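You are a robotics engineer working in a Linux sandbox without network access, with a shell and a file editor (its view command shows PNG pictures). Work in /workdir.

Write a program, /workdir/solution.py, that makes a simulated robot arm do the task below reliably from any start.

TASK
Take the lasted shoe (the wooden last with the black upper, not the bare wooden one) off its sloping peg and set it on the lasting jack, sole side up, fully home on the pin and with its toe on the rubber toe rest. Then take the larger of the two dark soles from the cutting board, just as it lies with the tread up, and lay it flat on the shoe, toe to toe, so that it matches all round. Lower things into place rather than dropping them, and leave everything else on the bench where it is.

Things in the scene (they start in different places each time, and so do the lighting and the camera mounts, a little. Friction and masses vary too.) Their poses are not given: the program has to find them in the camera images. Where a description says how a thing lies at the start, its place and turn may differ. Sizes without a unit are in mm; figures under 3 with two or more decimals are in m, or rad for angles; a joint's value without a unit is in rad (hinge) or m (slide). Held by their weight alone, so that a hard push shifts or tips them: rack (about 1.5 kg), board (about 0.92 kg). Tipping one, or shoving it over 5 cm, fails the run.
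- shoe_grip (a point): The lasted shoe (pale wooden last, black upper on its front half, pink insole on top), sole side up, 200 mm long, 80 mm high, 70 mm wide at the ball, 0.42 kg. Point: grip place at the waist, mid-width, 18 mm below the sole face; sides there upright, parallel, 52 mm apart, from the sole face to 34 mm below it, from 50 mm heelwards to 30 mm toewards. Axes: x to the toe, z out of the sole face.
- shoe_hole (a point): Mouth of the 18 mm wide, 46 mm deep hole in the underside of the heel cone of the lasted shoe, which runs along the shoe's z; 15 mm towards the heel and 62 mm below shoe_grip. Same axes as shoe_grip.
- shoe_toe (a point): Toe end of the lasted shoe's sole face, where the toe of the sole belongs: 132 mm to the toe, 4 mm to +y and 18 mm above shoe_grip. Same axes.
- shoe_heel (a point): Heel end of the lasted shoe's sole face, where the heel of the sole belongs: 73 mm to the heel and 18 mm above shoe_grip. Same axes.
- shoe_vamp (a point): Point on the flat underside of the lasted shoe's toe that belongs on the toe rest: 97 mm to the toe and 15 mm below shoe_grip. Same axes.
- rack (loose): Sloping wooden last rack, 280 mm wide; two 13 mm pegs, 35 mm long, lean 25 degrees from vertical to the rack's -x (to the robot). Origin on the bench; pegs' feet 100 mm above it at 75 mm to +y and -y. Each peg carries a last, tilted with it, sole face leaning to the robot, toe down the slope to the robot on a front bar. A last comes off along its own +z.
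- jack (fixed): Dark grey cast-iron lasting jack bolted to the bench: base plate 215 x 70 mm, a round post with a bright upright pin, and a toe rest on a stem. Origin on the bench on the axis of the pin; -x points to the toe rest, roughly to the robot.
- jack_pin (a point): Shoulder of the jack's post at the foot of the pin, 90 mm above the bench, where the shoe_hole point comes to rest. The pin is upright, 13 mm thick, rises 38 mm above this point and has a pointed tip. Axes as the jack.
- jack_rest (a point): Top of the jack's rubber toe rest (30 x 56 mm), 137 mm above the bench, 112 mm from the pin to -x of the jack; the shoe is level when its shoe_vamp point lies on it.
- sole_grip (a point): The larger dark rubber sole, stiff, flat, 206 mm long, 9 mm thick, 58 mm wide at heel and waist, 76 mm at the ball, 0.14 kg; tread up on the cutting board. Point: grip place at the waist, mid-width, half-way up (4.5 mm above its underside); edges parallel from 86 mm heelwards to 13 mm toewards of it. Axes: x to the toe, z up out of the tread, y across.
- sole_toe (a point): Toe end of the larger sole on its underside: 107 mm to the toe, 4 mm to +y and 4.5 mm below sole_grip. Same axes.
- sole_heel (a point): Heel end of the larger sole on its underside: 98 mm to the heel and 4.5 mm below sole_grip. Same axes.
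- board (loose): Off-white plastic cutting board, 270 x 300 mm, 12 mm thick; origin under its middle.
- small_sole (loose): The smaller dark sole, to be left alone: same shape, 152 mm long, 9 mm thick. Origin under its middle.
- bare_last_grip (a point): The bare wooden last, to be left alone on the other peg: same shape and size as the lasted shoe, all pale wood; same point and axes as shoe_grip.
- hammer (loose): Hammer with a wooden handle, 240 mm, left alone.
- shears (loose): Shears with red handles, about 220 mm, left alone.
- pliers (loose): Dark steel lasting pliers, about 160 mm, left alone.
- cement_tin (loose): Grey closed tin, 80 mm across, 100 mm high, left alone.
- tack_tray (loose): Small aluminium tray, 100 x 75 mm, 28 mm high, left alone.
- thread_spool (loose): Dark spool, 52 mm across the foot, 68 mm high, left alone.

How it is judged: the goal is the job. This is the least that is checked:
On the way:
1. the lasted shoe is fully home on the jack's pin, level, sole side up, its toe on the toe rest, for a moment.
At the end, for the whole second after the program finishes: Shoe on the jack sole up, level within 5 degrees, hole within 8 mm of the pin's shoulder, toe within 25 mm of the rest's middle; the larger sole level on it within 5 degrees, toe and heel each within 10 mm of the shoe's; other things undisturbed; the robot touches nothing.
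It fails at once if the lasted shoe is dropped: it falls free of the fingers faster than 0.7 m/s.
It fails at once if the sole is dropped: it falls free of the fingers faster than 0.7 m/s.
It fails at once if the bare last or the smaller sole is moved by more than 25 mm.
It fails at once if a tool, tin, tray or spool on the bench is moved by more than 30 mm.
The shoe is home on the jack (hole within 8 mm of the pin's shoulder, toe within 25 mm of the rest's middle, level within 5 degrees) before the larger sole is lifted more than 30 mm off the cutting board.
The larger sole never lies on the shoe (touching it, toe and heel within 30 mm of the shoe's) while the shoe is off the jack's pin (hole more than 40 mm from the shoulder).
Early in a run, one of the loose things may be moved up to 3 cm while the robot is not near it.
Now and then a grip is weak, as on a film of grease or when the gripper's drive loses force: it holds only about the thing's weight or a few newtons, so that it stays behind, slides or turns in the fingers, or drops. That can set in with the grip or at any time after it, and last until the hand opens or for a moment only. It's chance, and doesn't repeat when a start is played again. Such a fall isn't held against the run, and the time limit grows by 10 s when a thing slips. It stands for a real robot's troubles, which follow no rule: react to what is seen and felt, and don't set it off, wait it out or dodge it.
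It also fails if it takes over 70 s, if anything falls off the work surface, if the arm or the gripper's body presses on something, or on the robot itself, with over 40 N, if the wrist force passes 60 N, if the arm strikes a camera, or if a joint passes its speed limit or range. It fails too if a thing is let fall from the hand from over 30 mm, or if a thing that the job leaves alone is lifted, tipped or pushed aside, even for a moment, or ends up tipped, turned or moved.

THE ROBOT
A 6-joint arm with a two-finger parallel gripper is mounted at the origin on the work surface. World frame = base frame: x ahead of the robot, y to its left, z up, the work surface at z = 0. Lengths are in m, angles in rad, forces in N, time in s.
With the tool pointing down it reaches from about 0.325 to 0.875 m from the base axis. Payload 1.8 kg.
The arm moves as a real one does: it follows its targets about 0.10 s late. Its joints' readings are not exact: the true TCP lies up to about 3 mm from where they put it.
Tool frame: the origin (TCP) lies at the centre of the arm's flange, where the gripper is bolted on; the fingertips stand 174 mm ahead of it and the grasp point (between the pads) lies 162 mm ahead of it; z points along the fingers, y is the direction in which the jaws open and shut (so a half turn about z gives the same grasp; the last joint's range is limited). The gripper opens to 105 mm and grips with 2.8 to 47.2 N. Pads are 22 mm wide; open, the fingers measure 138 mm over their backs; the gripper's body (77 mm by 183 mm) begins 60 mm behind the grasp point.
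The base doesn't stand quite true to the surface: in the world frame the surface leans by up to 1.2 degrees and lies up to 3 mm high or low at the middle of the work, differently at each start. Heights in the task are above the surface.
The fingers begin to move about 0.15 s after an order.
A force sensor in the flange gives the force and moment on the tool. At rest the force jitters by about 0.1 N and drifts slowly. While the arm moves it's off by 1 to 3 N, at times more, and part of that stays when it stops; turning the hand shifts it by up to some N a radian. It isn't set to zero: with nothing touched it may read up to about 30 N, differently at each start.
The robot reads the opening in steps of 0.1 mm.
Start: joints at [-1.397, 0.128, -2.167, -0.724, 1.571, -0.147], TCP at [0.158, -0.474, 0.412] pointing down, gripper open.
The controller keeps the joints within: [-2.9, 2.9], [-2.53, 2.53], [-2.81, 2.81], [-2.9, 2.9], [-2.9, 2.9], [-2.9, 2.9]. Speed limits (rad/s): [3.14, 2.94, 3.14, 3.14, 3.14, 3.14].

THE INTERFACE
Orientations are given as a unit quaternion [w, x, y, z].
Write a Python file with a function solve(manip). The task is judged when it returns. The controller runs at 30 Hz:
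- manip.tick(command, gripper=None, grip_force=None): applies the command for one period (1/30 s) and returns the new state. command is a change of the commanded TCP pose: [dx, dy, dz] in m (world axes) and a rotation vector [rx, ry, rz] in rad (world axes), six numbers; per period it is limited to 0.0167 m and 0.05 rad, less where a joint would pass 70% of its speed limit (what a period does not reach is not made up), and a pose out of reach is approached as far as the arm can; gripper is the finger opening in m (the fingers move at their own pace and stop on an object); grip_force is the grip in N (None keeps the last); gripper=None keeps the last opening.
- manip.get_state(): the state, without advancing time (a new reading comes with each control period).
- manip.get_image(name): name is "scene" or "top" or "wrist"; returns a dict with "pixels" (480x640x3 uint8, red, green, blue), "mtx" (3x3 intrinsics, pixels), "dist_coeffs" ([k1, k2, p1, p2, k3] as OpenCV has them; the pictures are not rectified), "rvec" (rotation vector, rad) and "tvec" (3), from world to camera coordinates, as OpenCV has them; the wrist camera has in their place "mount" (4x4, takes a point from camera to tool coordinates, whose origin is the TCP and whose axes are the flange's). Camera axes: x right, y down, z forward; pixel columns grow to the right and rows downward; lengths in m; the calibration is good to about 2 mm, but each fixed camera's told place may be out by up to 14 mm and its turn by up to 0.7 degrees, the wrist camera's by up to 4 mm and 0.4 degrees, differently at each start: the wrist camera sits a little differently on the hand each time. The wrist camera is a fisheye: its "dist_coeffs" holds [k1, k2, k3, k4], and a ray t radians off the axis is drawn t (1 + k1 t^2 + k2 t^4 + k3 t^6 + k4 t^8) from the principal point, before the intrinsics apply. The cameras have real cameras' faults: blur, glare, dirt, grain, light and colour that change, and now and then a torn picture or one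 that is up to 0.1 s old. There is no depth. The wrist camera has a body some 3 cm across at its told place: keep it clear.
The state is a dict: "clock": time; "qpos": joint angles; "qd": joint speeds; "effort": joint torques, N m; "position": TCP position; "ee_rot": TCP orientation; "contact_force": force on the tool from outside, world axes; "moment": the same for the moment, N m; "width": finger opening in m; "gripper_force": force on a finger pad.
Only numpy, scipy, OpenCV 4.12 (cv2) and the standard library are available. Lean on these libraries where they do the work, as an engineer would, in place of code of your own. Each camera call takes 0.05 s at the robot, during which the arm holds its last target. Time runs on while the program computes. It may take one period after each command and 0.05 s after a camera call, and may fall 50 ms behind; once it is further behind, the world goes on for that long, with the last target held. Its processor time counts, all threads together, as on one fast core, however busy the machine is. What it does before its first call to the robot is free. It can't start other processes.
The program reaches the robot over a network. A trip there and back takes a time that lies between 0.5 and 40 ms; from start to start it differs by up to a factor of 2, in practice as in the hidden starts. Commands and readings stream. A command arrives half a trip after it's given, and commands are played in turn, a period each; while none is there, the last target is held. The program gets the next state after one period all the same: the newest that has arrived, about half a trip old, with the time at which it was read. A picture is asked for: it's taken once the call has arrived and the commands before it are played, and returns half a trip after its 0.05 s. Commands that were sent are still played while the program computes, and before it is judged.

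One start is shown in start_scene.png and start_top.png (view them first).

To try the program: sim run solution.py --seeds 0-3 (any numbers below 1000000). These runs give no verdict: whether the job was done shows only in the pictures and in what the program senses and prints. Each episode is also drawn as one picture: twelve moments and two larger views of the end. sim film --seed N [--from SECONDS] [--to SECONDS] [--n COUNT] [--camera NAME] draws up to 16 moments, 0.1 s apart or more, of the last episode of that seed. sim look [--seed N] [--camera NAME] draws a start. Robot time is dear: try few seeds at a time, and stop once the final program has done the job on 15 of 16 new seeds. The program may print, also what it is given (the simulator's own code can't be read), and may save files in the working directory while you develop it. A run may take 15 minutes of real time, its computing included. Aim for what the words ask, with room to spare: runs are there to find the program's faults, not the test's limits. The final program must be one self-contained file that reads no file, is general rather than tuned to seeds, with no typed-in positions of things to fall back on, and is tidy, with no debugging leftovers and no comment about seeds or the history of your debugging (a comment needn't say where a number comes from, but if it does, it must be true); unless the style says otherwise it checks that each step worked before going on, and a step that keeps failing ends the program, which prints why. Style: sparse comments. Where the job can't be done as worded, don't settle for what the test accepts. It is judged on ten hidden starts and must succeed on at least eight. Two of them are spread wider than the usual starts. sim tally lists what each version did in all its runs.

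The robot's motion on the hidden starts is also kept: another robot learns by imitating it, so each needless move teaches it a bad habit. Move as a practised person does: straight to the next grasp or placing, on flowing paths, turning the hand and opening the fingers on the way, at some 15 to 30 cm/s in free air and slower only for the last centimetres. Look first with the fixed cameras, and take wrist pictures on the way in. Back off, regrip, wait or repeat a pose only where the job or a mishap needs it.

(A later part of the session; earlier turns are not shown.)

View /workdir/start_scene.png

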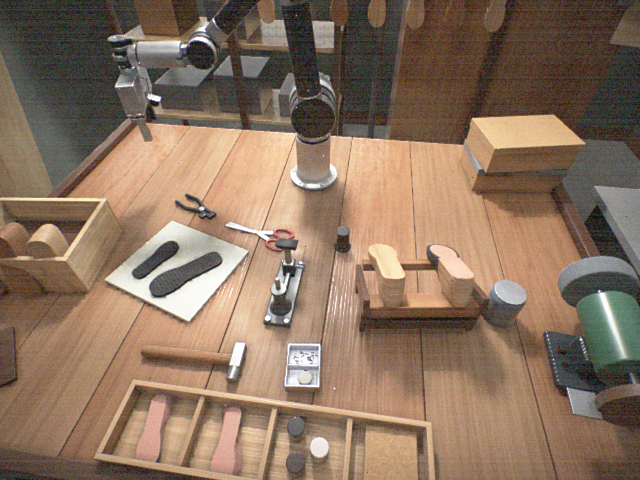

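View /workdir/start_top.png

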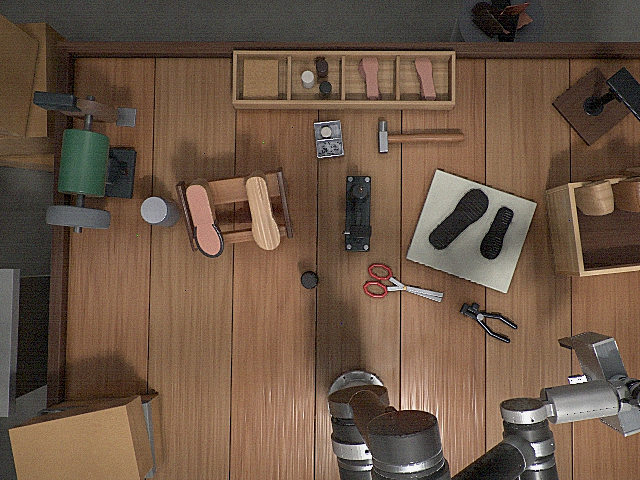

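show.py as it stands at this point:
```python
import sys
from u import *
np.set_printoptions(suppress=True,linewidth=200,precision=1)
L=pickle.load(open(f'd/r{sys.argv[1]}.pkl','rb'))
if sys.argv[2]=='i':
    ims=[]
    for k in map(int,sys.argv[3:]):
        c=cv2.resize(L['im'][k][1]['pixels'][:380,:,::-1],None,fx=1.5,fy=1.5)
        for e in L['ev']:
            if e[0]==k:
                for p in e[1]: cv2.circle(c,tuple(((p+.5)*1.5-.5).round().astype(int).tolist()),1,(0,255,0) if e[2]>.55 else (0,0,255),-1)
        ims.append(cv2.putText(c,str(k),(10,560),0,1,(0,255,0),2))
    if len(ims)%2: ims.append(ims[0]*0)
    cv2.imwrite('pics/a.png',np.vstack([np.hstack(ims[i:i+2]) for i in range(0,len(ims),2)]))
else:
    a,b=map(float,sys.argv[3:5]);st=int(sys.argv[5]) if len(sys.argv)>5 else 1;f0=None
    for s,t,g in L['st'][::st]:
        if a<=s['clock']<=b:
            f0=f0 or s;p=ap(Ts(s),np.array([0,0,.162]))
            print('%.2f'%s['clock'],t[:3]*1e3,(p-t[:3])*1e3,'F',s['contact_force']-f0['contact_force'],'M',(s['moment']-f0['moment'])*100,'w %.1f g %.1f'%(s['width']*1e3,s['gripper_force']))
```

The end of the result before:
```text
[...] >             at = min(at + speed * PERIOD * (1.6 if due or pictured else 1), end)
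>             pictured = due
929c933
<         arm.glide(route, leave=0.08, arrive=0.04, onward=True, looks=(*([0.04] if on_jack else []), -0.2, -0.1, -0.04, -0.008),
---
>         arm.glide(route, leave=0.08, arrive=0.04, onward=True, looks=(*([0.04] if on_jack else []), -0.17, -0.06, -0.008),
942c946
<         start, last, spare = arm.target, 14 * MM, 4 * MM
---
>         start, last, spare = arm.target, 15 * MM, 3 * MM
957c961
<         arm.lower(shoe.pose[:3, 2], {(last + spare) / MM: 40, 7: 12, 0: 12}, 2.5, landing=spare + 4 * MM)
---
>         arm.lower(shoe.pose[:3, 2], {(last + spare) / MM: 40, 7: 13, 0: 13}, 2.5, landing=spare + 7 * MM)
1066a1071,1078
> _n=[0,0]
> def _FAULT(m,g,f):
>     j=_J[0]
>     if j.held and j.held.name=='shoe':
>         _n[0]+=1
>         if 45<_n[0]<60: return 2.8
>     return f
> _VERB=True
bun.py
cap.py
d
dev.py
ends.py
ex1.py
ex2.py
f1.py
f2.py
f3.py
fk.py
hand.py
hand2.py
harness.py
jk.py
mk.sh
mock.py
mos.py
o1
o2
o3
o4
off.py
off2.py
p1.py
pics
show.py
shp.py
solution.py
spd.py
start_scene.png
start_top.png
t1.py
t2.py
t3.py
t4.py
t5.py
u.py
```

```bash
cd /workdir && python3 show.py 981313 i 12 13 14 15 && python3 show.py 981313 f 7.5 15 3; cat u.py
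```

View /workdir/pics/a.png

```text
7.57 [584.2 251.9 158.9] [-7.7  1.8  5.4] F [0. 0. 0.] M [0. 0. 0.] w 80.1 g 0.0
7.67 [586.7 252.2 153.7] [-6.1  2.8  2.8] F [-0.1  0.4  0.1] M [ 1.3 -1.9  1.1] w 80.1 g 0.0
7.77 [590.7 250.9 149.9] [-5.8  3.3  2.5] F [ 0.3  0.6 -0.1] M [0.1 0.1 1.1] w 80.1 g 0.0
7.87 [591.7 251.4 146.1] [-2.1  0.9  4.4] F [ 1.  -0.8  0.2] M [-0.9 -2.7 -0.3] w 80.1 g 0.0
7.97 [591.3 252.7 142.6] [ 0.3 -1.   4.9] F [0.  0.5 0. ] M [-2.2 -3.8  0.4] w 80.1 g 0.0
8.07 [591.8 253.5 140.4] [ 0.  -1.7  3.5] F [0.4 0.9 0.6] M [ 0.4 -0.3  0.4] w 80.1 g 0.0
8.17 [592.3 253.8 139.9] [ 0.2 -1.8  1.3] F [0.7 0.6 0.7] M [ 1.6 -1.2 -0.5] w 80.1 g 0.0
8.27 [592.3 253.8 139.9] [ 0.7 -1.6  0.2] F [0.6 0.8 0.4] M [ 0.7 -1.2  0.4] w 80.1 g 0.0
8.37 [592.3 253.8 139.9] [ 0.8 -1.6  0.3] F [0.7 0.9 0.7] M [ 0.4 -1.2 -0.4] w 77.0 g 0.0
8.47 [592.3 253.8 139.9] [ 0.8 -1.6  0.3] F [0.8 0.6 0.9] M [ 0.7 -0.3 -0.3] w 60.8 g 0.0
8.57 [592.3 253.8 139.9] [ 0.8 -1.6  0.4] F [0.7 0.5 1.6] M [ 12.  -13.5  14.9] w 52.1 g 25.8
8.72 [590.7 253.6 143.3] [ 2.4 -1.4 -3.1] F [1.4 0.9 1.2] M [  6.2 -18.6  11.1] w 52.1 g 25.8
8.82 [588.2 253.2 148.7] [ 5.3 -0.9 -6.3] F [ 0.9  0.8 -4.1] M [-2.3 15.4  0.1] w 52.1 g 25.8
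8.93 [584.7 252.7 156.3] [ 6.9 -0.7 -7.4] F [ 0.7  0.4 -4.3] M [-1.9 19.6 -0.2] w 52.1 g 25.8
9.09 [577.6 251.8 171.6] [ 6.9  0.5 -7.2] F [ 2.   1.3 -3.2] M [ 0.2 10.7  0.4] w 52.1 g 25.8
9.19 [571.  250.8 185.8] [  7.7   0.7 -13.3] F [ 0.8  0.7 -4.2] M [-2.7 24.9 -0.7] w 52.1 g 25.8
9.29 [566.  246.2 196.2] [ 6.6  4.4 -9.8] F [ 0.4  0.9 -2.8] M [ 2.3 19.6  2.2] w 52.1 g 25.8
9.39 [560.5 234.4 206.3] [ 5.4 14.1 -9. ] F [ 0.4  1.7 -3.9] M [ 7.  18.5  3.7] w 52.1 g 25.8
9.49 [555.1 216.8 215.5] [ 3.7 23.4 -9.9] F [-0.2  2.1 -4. ] M [ 8.2 16.2  3.4] w 52.1 g 25.8
9.59 [550.3 197.2 222.7] [ 2.9 26.2 -7.8] F [ 0.5  1.3 -3.7] M [ 3.3 -1.   1.3] w 52.1 g 25.8
9.69 [544.9 175.  227.8] [ 0.6 27.8 -6.4] F [ 0.   1.3 -3.6] M [ 1.6  0.1 -0.9] w 52.1 g 25.8
9.79 [539.1 150.6 230.8] [ 1.4 30.  -2.9] F [ 1.3  0.5 -2.2] M [  4.6 -16.9  -0.6] w 52.1 g 25.8
9.89 [532.9 125.  231.9] [ 2.1 31.5 -0.9] F [ 1.   1.  -2.8] M [  3.6 -15.3  -1.5] w 52.1 g 25.8
10.05 [524.   87.9 230.9] [ 6.  27.8  5.4] F [ 1.7 -1.6 -2.2] M [-32.3 -23.5  -5.8] w 51.9 g 2.9
10.15 [517.8  61.9 228.3] [ 7.6 32.4  7.4] F [ 0.2 -0.5 -2.1] M [  3.7 -29.6  -5.2] w 52.1 g 2.9
10.25 [512.9  41.5 224.6] [ 6.2 27.2  7.6] F [-0.1 -0.6 -1.6] M [-18.  -27.6  -0.5] w 51.9 g 2.8
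10.35 [509.3  26.4 220.1] [ 5.3 21.3  9.1] F [ 0.5  0.4 -2.7] M [ -2.4 -33.3  -2.5] w 51.9 g 2.8
10.45 [506.7  15.6 214.7] [ 4.2 16.6 10.1] F [ 0.6 -0.1 -2.2] M [  0.2 -26.   -2.9] w 51.9 g 2.8
10.61 [504.5   6.6 206.1] [ 1.   8.5 10.4] F [-3.6  1.8 -1.7] M [13.2 46.4 -5.4] w 51.8 g 47.0
10.71 [503.9   4.1 200.2] [1.1 4.5 9.9] F [ 1.   0.5 -1.7] M [ -1.3 -31.5  -2.9] w 51.8 g 47.0
10.81 [503.7   3.5 195.4] [0.3 1.5 6.7] F [ 0.6  0.6 -2.5] M [  0.7 -30.5  -2.7] w 51.8 g 47.0
10.91 [503.7   3.1 192.4] [-0.2  0.7  3.6] F [ 0.   0.8 -2.7] M [  4.4 -31.9  -2.4] w 51.8 g 47.0
11.01 [503.8   3.3 188.8] [0.1 0.1 4.1] F [ 0.3  0.7 -2. ] M [  5.3 -32.4  -3.3] w 51.8 g 47.0
11.11 [503.5   3.5 185.4] [ 0.6 -0.2  4.4] F [ 0.3  0.6 -1.8] M [  5.6 -32.9  -3.8] w 51.8 g 47.0
11.21 [503.4   3.6 182.2] [ 0.5 -0.3  4.2] F [ 0.6  0.7 -1.3] M [  5.6 -31.   -3.4] w 51.8 g 47.0
11.31 [503.5   3.7 179. ] [ 0.3 -0.4  4.1] F [ 0.6  0.3 -1.5] M [  6.2 -30.3  -4.3] w 51.8 g 47.0
11.41 [503.6   3.7 175.8] [ 0.4 -0.4  4.2] F [ 0.6  0.4 -2.5] M [  5.3 -30.9  -3.9] w 51.8 g 47.0
11.51 [502.6   3.7 172.8] [ 1.7 -0.6  4.7] F [-27.    2.4  34.1] M [ 72.9 516.4  12.7] w 51.8 g 47.0
11.61 [501.4   3.5 177. ] [ 2.9 -0.5 -0.1] F [-21.1   1.8  28.7] M [ 37.7 384.6   7. ] w 51.8 g 47.0
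11.71 [500.6   3.1 176.8] [ 2.9 -0.2 -0. ] F [-6.8 -0.8  9.8] M [-30.  103.6  -6.3] w 51.8 g 47.0
11.81 [499.9   2.7 175.3] [2.5 0.1 0.6] F [-6.2 -0.6  9. ] M [-8.3 95.6 -4.7] w 51.8 g 47.0
11.91 [499.6   2.4 173.3] [ 1. -0.  1.] F [-2.9 -0.3  3.8] M [-10.5  30.6  -4.7] w 51.8 g 47.0
12.01 [499.5   2.2 171.2] [ 0.  -0.1  2.5] F [-2.   0.4 -0. ] M [ 6.1 24.  -3.3] w 51.8 g 47.0
12.11 [498.    2.3 173.5] [ 1.8 -0.3 -0.2] F [-22.8   2.   25. ] M [ 57.  406.5  12.5] w 51.8 g 47.0
12.21 [496.6   2.2 173. ] [ 2.8 -0.3 -0.1] F [-8.1 -1.6 12.7] M [-25.9 118.1  -5.2] w 51.8 g 47.0
12.31 [496.6   1.8 172.4] [ 1.3 -0.1 -0.6] F [-3.3 -0.4  4. ] M [-8.2 32.7 -3.4] w 51.8 g 47.0
12.41 [496.    1.6 170.6] [ 1.  -0.3  0.5] F [-1.9 -0.1  3.7] M [-6.7 20.5 -4.6] w 51.8 g 47.0
12.51 [496.1   1.7 168.6] [-0.3 -0.5  1.6] F [-1.5  0.  -0.7] M [-0.8  9.5 -4.6] w 51.8 g 47.0
12.61 [496.6   1.8 165.6] [-0.2 -0.7  5.3] F [-3.2  0.4  0.8] M [ 3.  40.9 -2.4] w 51.8 g 47.0
12.71 [494.9   1.5 170.5] [ 2.1 -0.6 -0.3] F [-40.5   2.2  45.6] M [ 70.4 733.7  21.2] w 51.8 g 47.0
12.81 [493.8   1.2 169.9] [ 3.  -0.1  0.6] F [ 0.9  0.3 -2.7] M [  0.2 -34.4  -3.5] w 51.8 g 47.0
12.91 [493.5   0.9 168.3] [2.4 0.1 2. ] F [ 0.2  0.5 -1.5] M [  6.2 -20.1  -3.7] w 51.8 g 47.0
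13.01 [494.1   1.  165.3] [ 0.4 -0.5  4. ] F [-0.   0.6 -1.5] M [  2.3 -20.2  -3.8] w 51.8 g 47.0
13.11 [494.9   1.2 161.9] [-0.7 -0.7  6.5] F [-16.5   0.7  17. ] M [ 26.6 280.    7.6] w 51.8 g 47.0
13.21 [492.3   0.9 167.6] [ 2.2 -0.4  0.1] F [-19.7   1.3  21.9] M [ 41.6 334.3  12.1] w 51.8 g 47.0
13.31 [491.3   0.8 167.2] [ 2.6 -0.2  0.8] F [ 1.   0.1 -1.9] M [  8.6 -31.9  -4.6] w 51.8 g 47.0
13.41 [491.6   0.6 165.2] [0.5 0.2 1.7] F [-1.4  0.7  0.4] M [ 1.7 -1.5 -3.1] w 51.8 g 47.0
13.51 [492.5   0.6 161.7] [-1.1 -0.1  4.7] F [-0.8  1.   0.3] M [ 6.   0.1 -2.3] w 51.8 g 47.0
13.61 [490.6   0.7 165.8] [ 1.2 -0.4 -0.5] F [-44.9   2.2  47.3] M [ 74.5 771.5  31.1] w 51.8 g 47.0
13.71 [488.9   0.6 165.2] [ 2.7 -0.2  0.3] F [ 0.3  0.1 -3.6] M [  4.3 -25.7  -3. ] w 51.8 g 47.0
13.87 [488.9   0.5 169.9] [ 0.4  0.2 -4.9] F [ 0.6  0.5 -2.7] M [  3.7 -32.1  -3.9] w 51.8 g 47.0
13.97 [488.9   0.2 180.5] [ -2.7   0.5 -14.1] F [ 0.8  0.8 -4. ] M [  2.5 -33.   -6.6] w 51.8 g 47.0
14.07 [489.1  -0.9 195.5] [ -4.4   1.6 -19.9] F [ 3.5  1.9 -2.7] M [  26.3 -113.    -3.5] w 51.8 g 47.0
14.17 [489.9  -4.  214.4] [ -5.8   3.6 -24.6] F [ 0.1  1.2 -4.2] M [  4.8 -28.4  -3.5] w 51.8 g 47.0
14.27 [491.   -7.9 226.9] [ -5.4   4.6 -18.1] F [ 0.3  1.1 -2.3] M [  3.2 -30.7  -2.9] w 51.8 g 47.0
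14.37 [493.4 -16.8 233.7] [-5.6  9.2 -9.2] F [ 1.   1.6 -1.2] M [  8.1 -30.9  -2.9] w 51.8 g 47.0
14.47 [498.1 -34.  238.8] [-7.9 17.9 -6.9] F [-0.7  1.7 -2.6] M [ 15.4 -24.7  -2.3] w 51.8 g 47.0
14.57 [504.6 -58.5 242.4] [-9.2 25.5 -4.3] F [-0.5  0.8 -2.9] M [ 13.1 -27.2  -2.5] w 51.8 g 47.0
14.67 [511.7 -85.1 244.6] [-9.2 28.3  0.4] F [ 0.7  1.7 -0.9] M [  7.2 -31.6  -2. ] w 51.8 g 47.0
14.77 [ 517.4 -106.8  245.5] [-8.1 23.9  2. ] F [ 0.8 -0.5 -2.9] M [ -3.8 -31.   -3.8] w 51.8 g 47.0
14.87 [ 521.8 -123.4  246. ] [-7.  18.1  1.6] F [ 0.7 -0.1 -2.2] M [ -4.6 -33.   -1.8] w 51.8 g 47.0
14.97 [ 525.2 -136.   246.2] [-5.7 13.5  1.4] F [ 1.2  0.1 -2.2] M [ -2.7 -30.3  -2.3] w 51.8 g 47.0
import pickle,cv2,numpy as np
def bp(im,uv,z):
    R=cv2.Rodrigues(im['rvec'])[0];c=-R.T@im['tvec'];d=R.T@np.linalg.inv(im['mtx'])@[*uv,1];return c+d*(z-c[2])/d[2]
from scipy.spatial.transform import Rotation as Rot
def T_(R,p):
    T=np.eye(4);T[:3,:3]=R;T[:3,3]=p;return T
def Ts(s): q=s['ee_rot'];return T_(Rot.from_quat([*q[1:],q[0]]).as_matrix(),s['position'])
def proj(im,Twc,P):
    X=(P-Twc[:3,3])@Twc[:3,:3];r=np.hypot(X[...,0],X[...,1])+1e-12;t=np.arctan2(r,X[...,2]);k=im['dist_coeffs']
    d=t*(1+k[0]*t**2+k[1]*t**4+k[2]*t**6+k[3]*t**8)/r;K=im['mtx']
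    return np.stack([K[0,0]*X[...,0]*d+K[0,2],K[1,1]*X[...,1]*d+K[1,2]],-1)
def crop(im,x0,y0,w,h,f):
    c=cv2.resize(im[y0:y0+h,x0:x0+w,::-1],None,fx=f,fy=f,interpolation=cv2.INTER_CUBIC)
    for x in range(0,w,10): cv2.line(c,(int((x+.5)*f),0),(int((x+.5)*f),8),(0,255,0)); 
    for x in range(0,w,20): cv2.putText(c,str(x0+x),(int(x*f),20),0,.4,(0,255,0))
    for y in range(0,h,10): cv2.line(c,(0,int((y+.5)*f)),(8,int((y+.5)*f)),(0,255,0)); cv2.putText(c,str(y0+y),(10,int((y+.5)*f)+4),0,.4,(0,255,0))
    return c
def TT(x): return T_(Rot.from_rotvec(x[3:6]).as_matrix(),x[:3])
def ap(T,P): return P@T[:3,:3].T+T[:3,3]
def grey(im): return cv2.GaussianBlur(cv2.cvtColor(im['pixels'],cv2.COLOR_RGB2GRAY).astype(np.float32),(0,0),.7)
def poly(pts,step,closed=False):
    pts=np.array(pts,float)
    if closed: pts=np.vstack([pts,pts[:1]])
    P=[];Tn=[]
    for a,b in zip(pts,pts[1:]):
        L=np.linalg.norm(b-a);n=step if step<0 else -max(1,round(L/step));n=-n
        for u in (np.arange(n)+.5)/n: P.append(a+u*(b-a));Tn.append((b-a)/L)
    return np.array(P)/1000,np.array(Tn)
def edges(g,uv,uv2,R):
    t=uv2-uv;t/=np.linalg.norm(t,axis=1,keepdims=True);n=np.c_[-t[:,1],t[:,0]]
    s=np.arange(-R-.5,R+.51,.25);pr=0
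    for k in(-1,0,1):
        m=(uv[:,None]+k*t[:,None]+s[None,:,None]*n[:,None]).astype(np.float32);pr=pr+cv2.remap(g,m,None,cv2.INTER_CUBIC)/3
    d=pr[:,4:]-pr[:,:-4];s=s[2:-2];i=(d*np.exp(-.5*(s/R)**2)).argmax(1);i=np.clip(i,2,len(s)-3);r=np.arange(len(i))
    a,b,c=d[r,i-2],d[r,i],d[r,i+2];o=s[i]+.5*np.clip(.5*(a-c)/np.minimum(a-2*b+c,-1e-3),-1,1)
    return uv+o[:,None]*n,n,b
def draw(im,uvs,box,f=4):
    x0,y0,w,h=box;c=cv2.resize(im['pixels'][y0:y0+h,x0:x0+w,::-1],None,fx=f,fy=f,interpolation=cv2.INTER_CUBIC)
    for uv,col in zip(uvs,[(0,255,0),(255,0,255)]):
        for p in uv: cv2.circle(c,tuple(((p-[x0,y0]+.5)*f-.5).round().astype(int).tolist()),1,col,-1)
    return c
```

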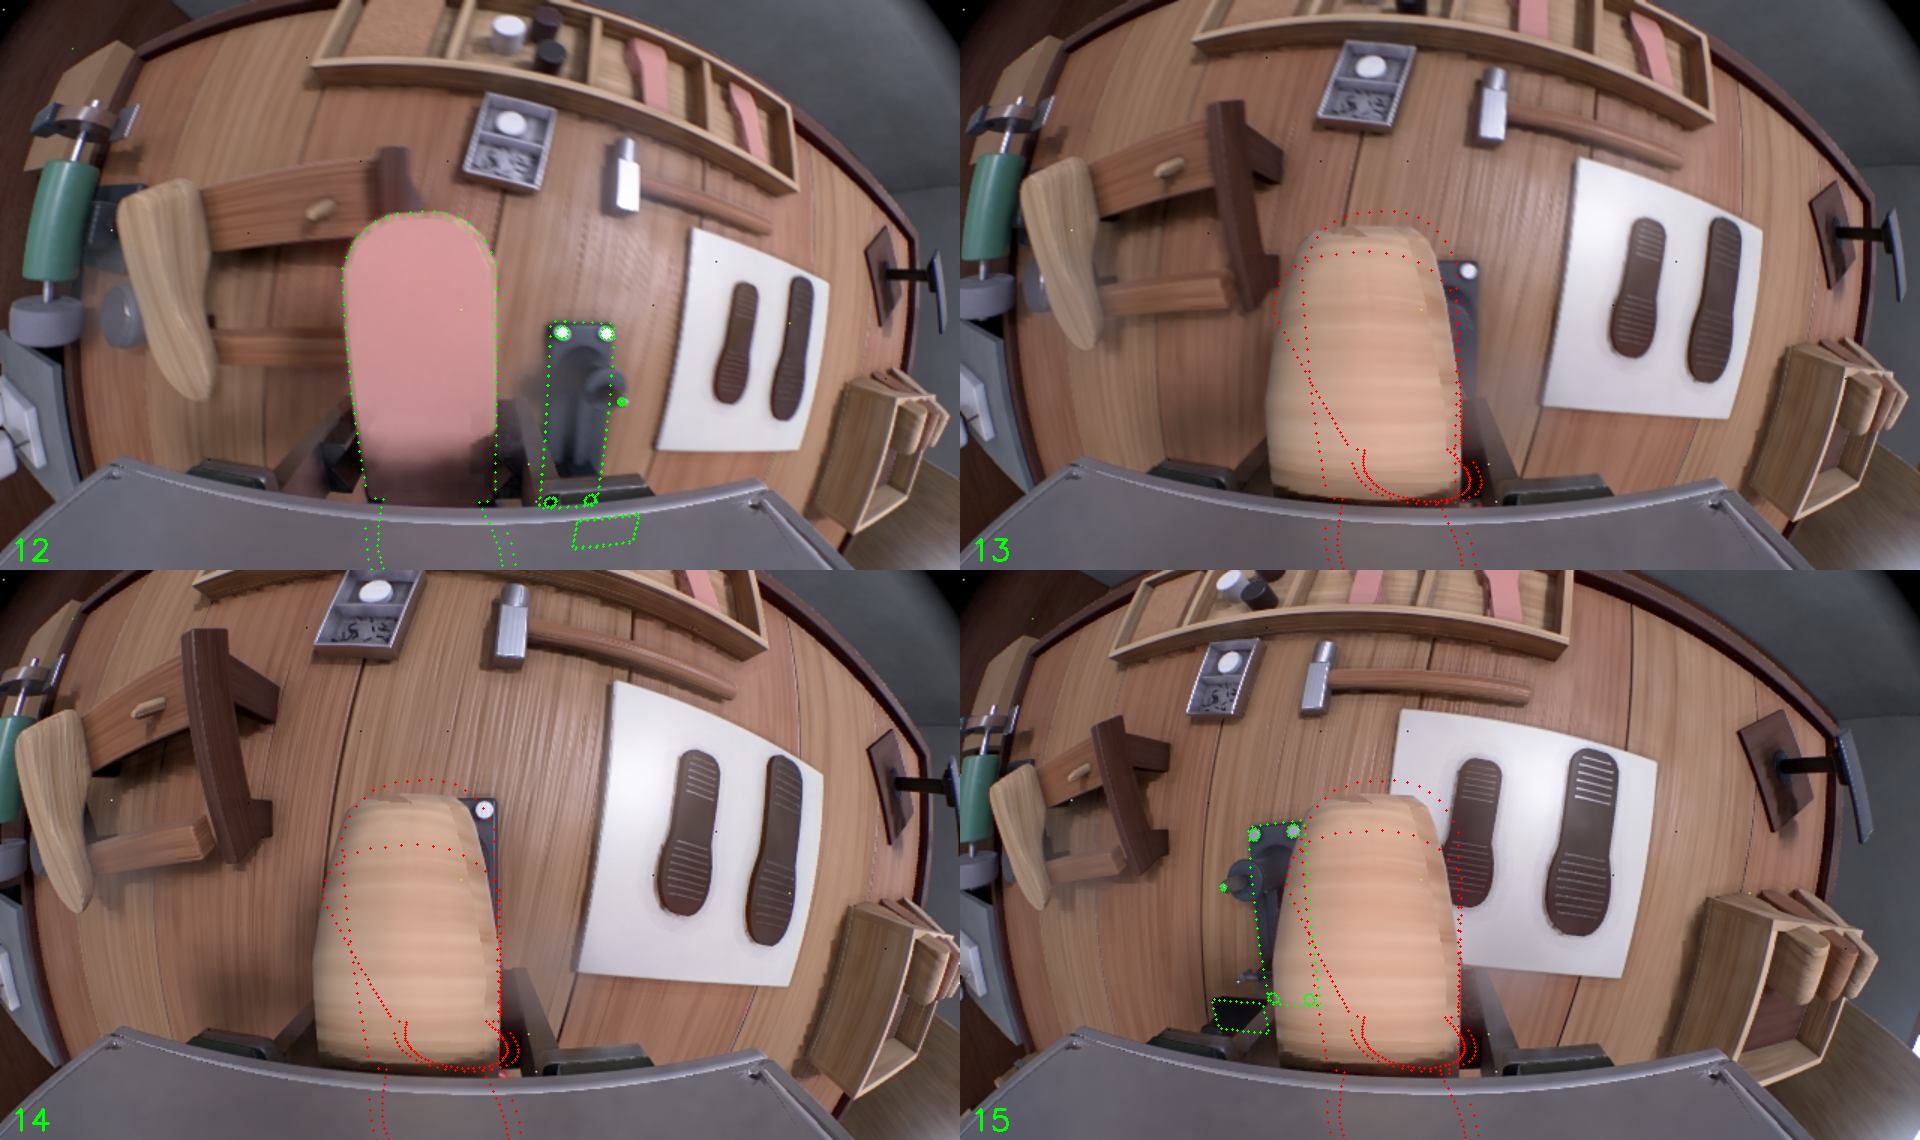

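```bash
cd /workdir && cat > com.py <<'E'
import sys
from u import *
np.set_printoptions(suppress=True,linewidth=200,precision=1)
for k in sys.argv[1:]:
    L=pickle.load(open(f'd/r{k}.pkl','rb'))
    S=[s for s,t,g in L['st']]
    w=np.array([s['width'] for s in S]);gf=np.array([s['gripper_force'] for s in S]);t=np.array([s['clock'] for s in S])
    held=np.where((abs(w-.052)<.002)&(gf>10))[0]; e=held[-1]
    def tool(i):
        R=Ts(S[i])[:3,:3];return np.r_[R.T@S[i]['contact_force'],R.T@S[i]['moment']]
    # hover: 50-35 ticks before release ; free: after opening
    A=np.median([tool(i) for i in range(e-58,e-45)],0);B=np.median([tool(i) for i in range(e+3,e+8)],0)
    d=A-B;print(k,'dF',d[:3],'dM',d[3:]*1000,'x',-(d[4]-.17*d[0])/d[2]*1000,-d[4]/d[2]*1000)
E
python3 com.py 932394 832071 398734 567893 124176 032301 374570 946365; sim film --seed 15 --from 9.8 --to 11.6 --n 8
```

```text
932394 dF [0.3 0.1 3.9] dM [-14.9  62.9   0. ] x -2.897241797719205 -16.255054613523143
832071 dF [-0.4  0.3  3.5] dM [15.8 53.  -3.3] x -33.008879834638414 -15.270779165699556
398734 dF [-0.   0.   4.6] dM [  0.4 124.4  -1.5] x -28.134120264799652 -26.933830611516292
567893 dF [-0.3  0.4  5. ] dM [-22.5  72.2  -1. ] x -25.33347349667729 -14.419844910699185
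124176 dF [0.  0.1 4.1] dM [ 15.7 136.7   3.6] x -33.099936312065225 -33.387541512422686
032301 dF [0.2 0.1 3.1] dM [16.3 61.3 -4. ] x -9.417840516033117 -19.91189247645416
374570 dF [0.  0.2 4.5] dM [ 4.5 89.1 -2.1] x -18.794697870532275 -19.949912976017732
946365 dF [ 0.2 -0.2  4.9] dM [ 11.3 111.7  -3.5] x -17.335095650739795 -22.95373959323252
picture: /workdir/pics/part_0_15.png
```

View /workdir/pics/part_0_15.png

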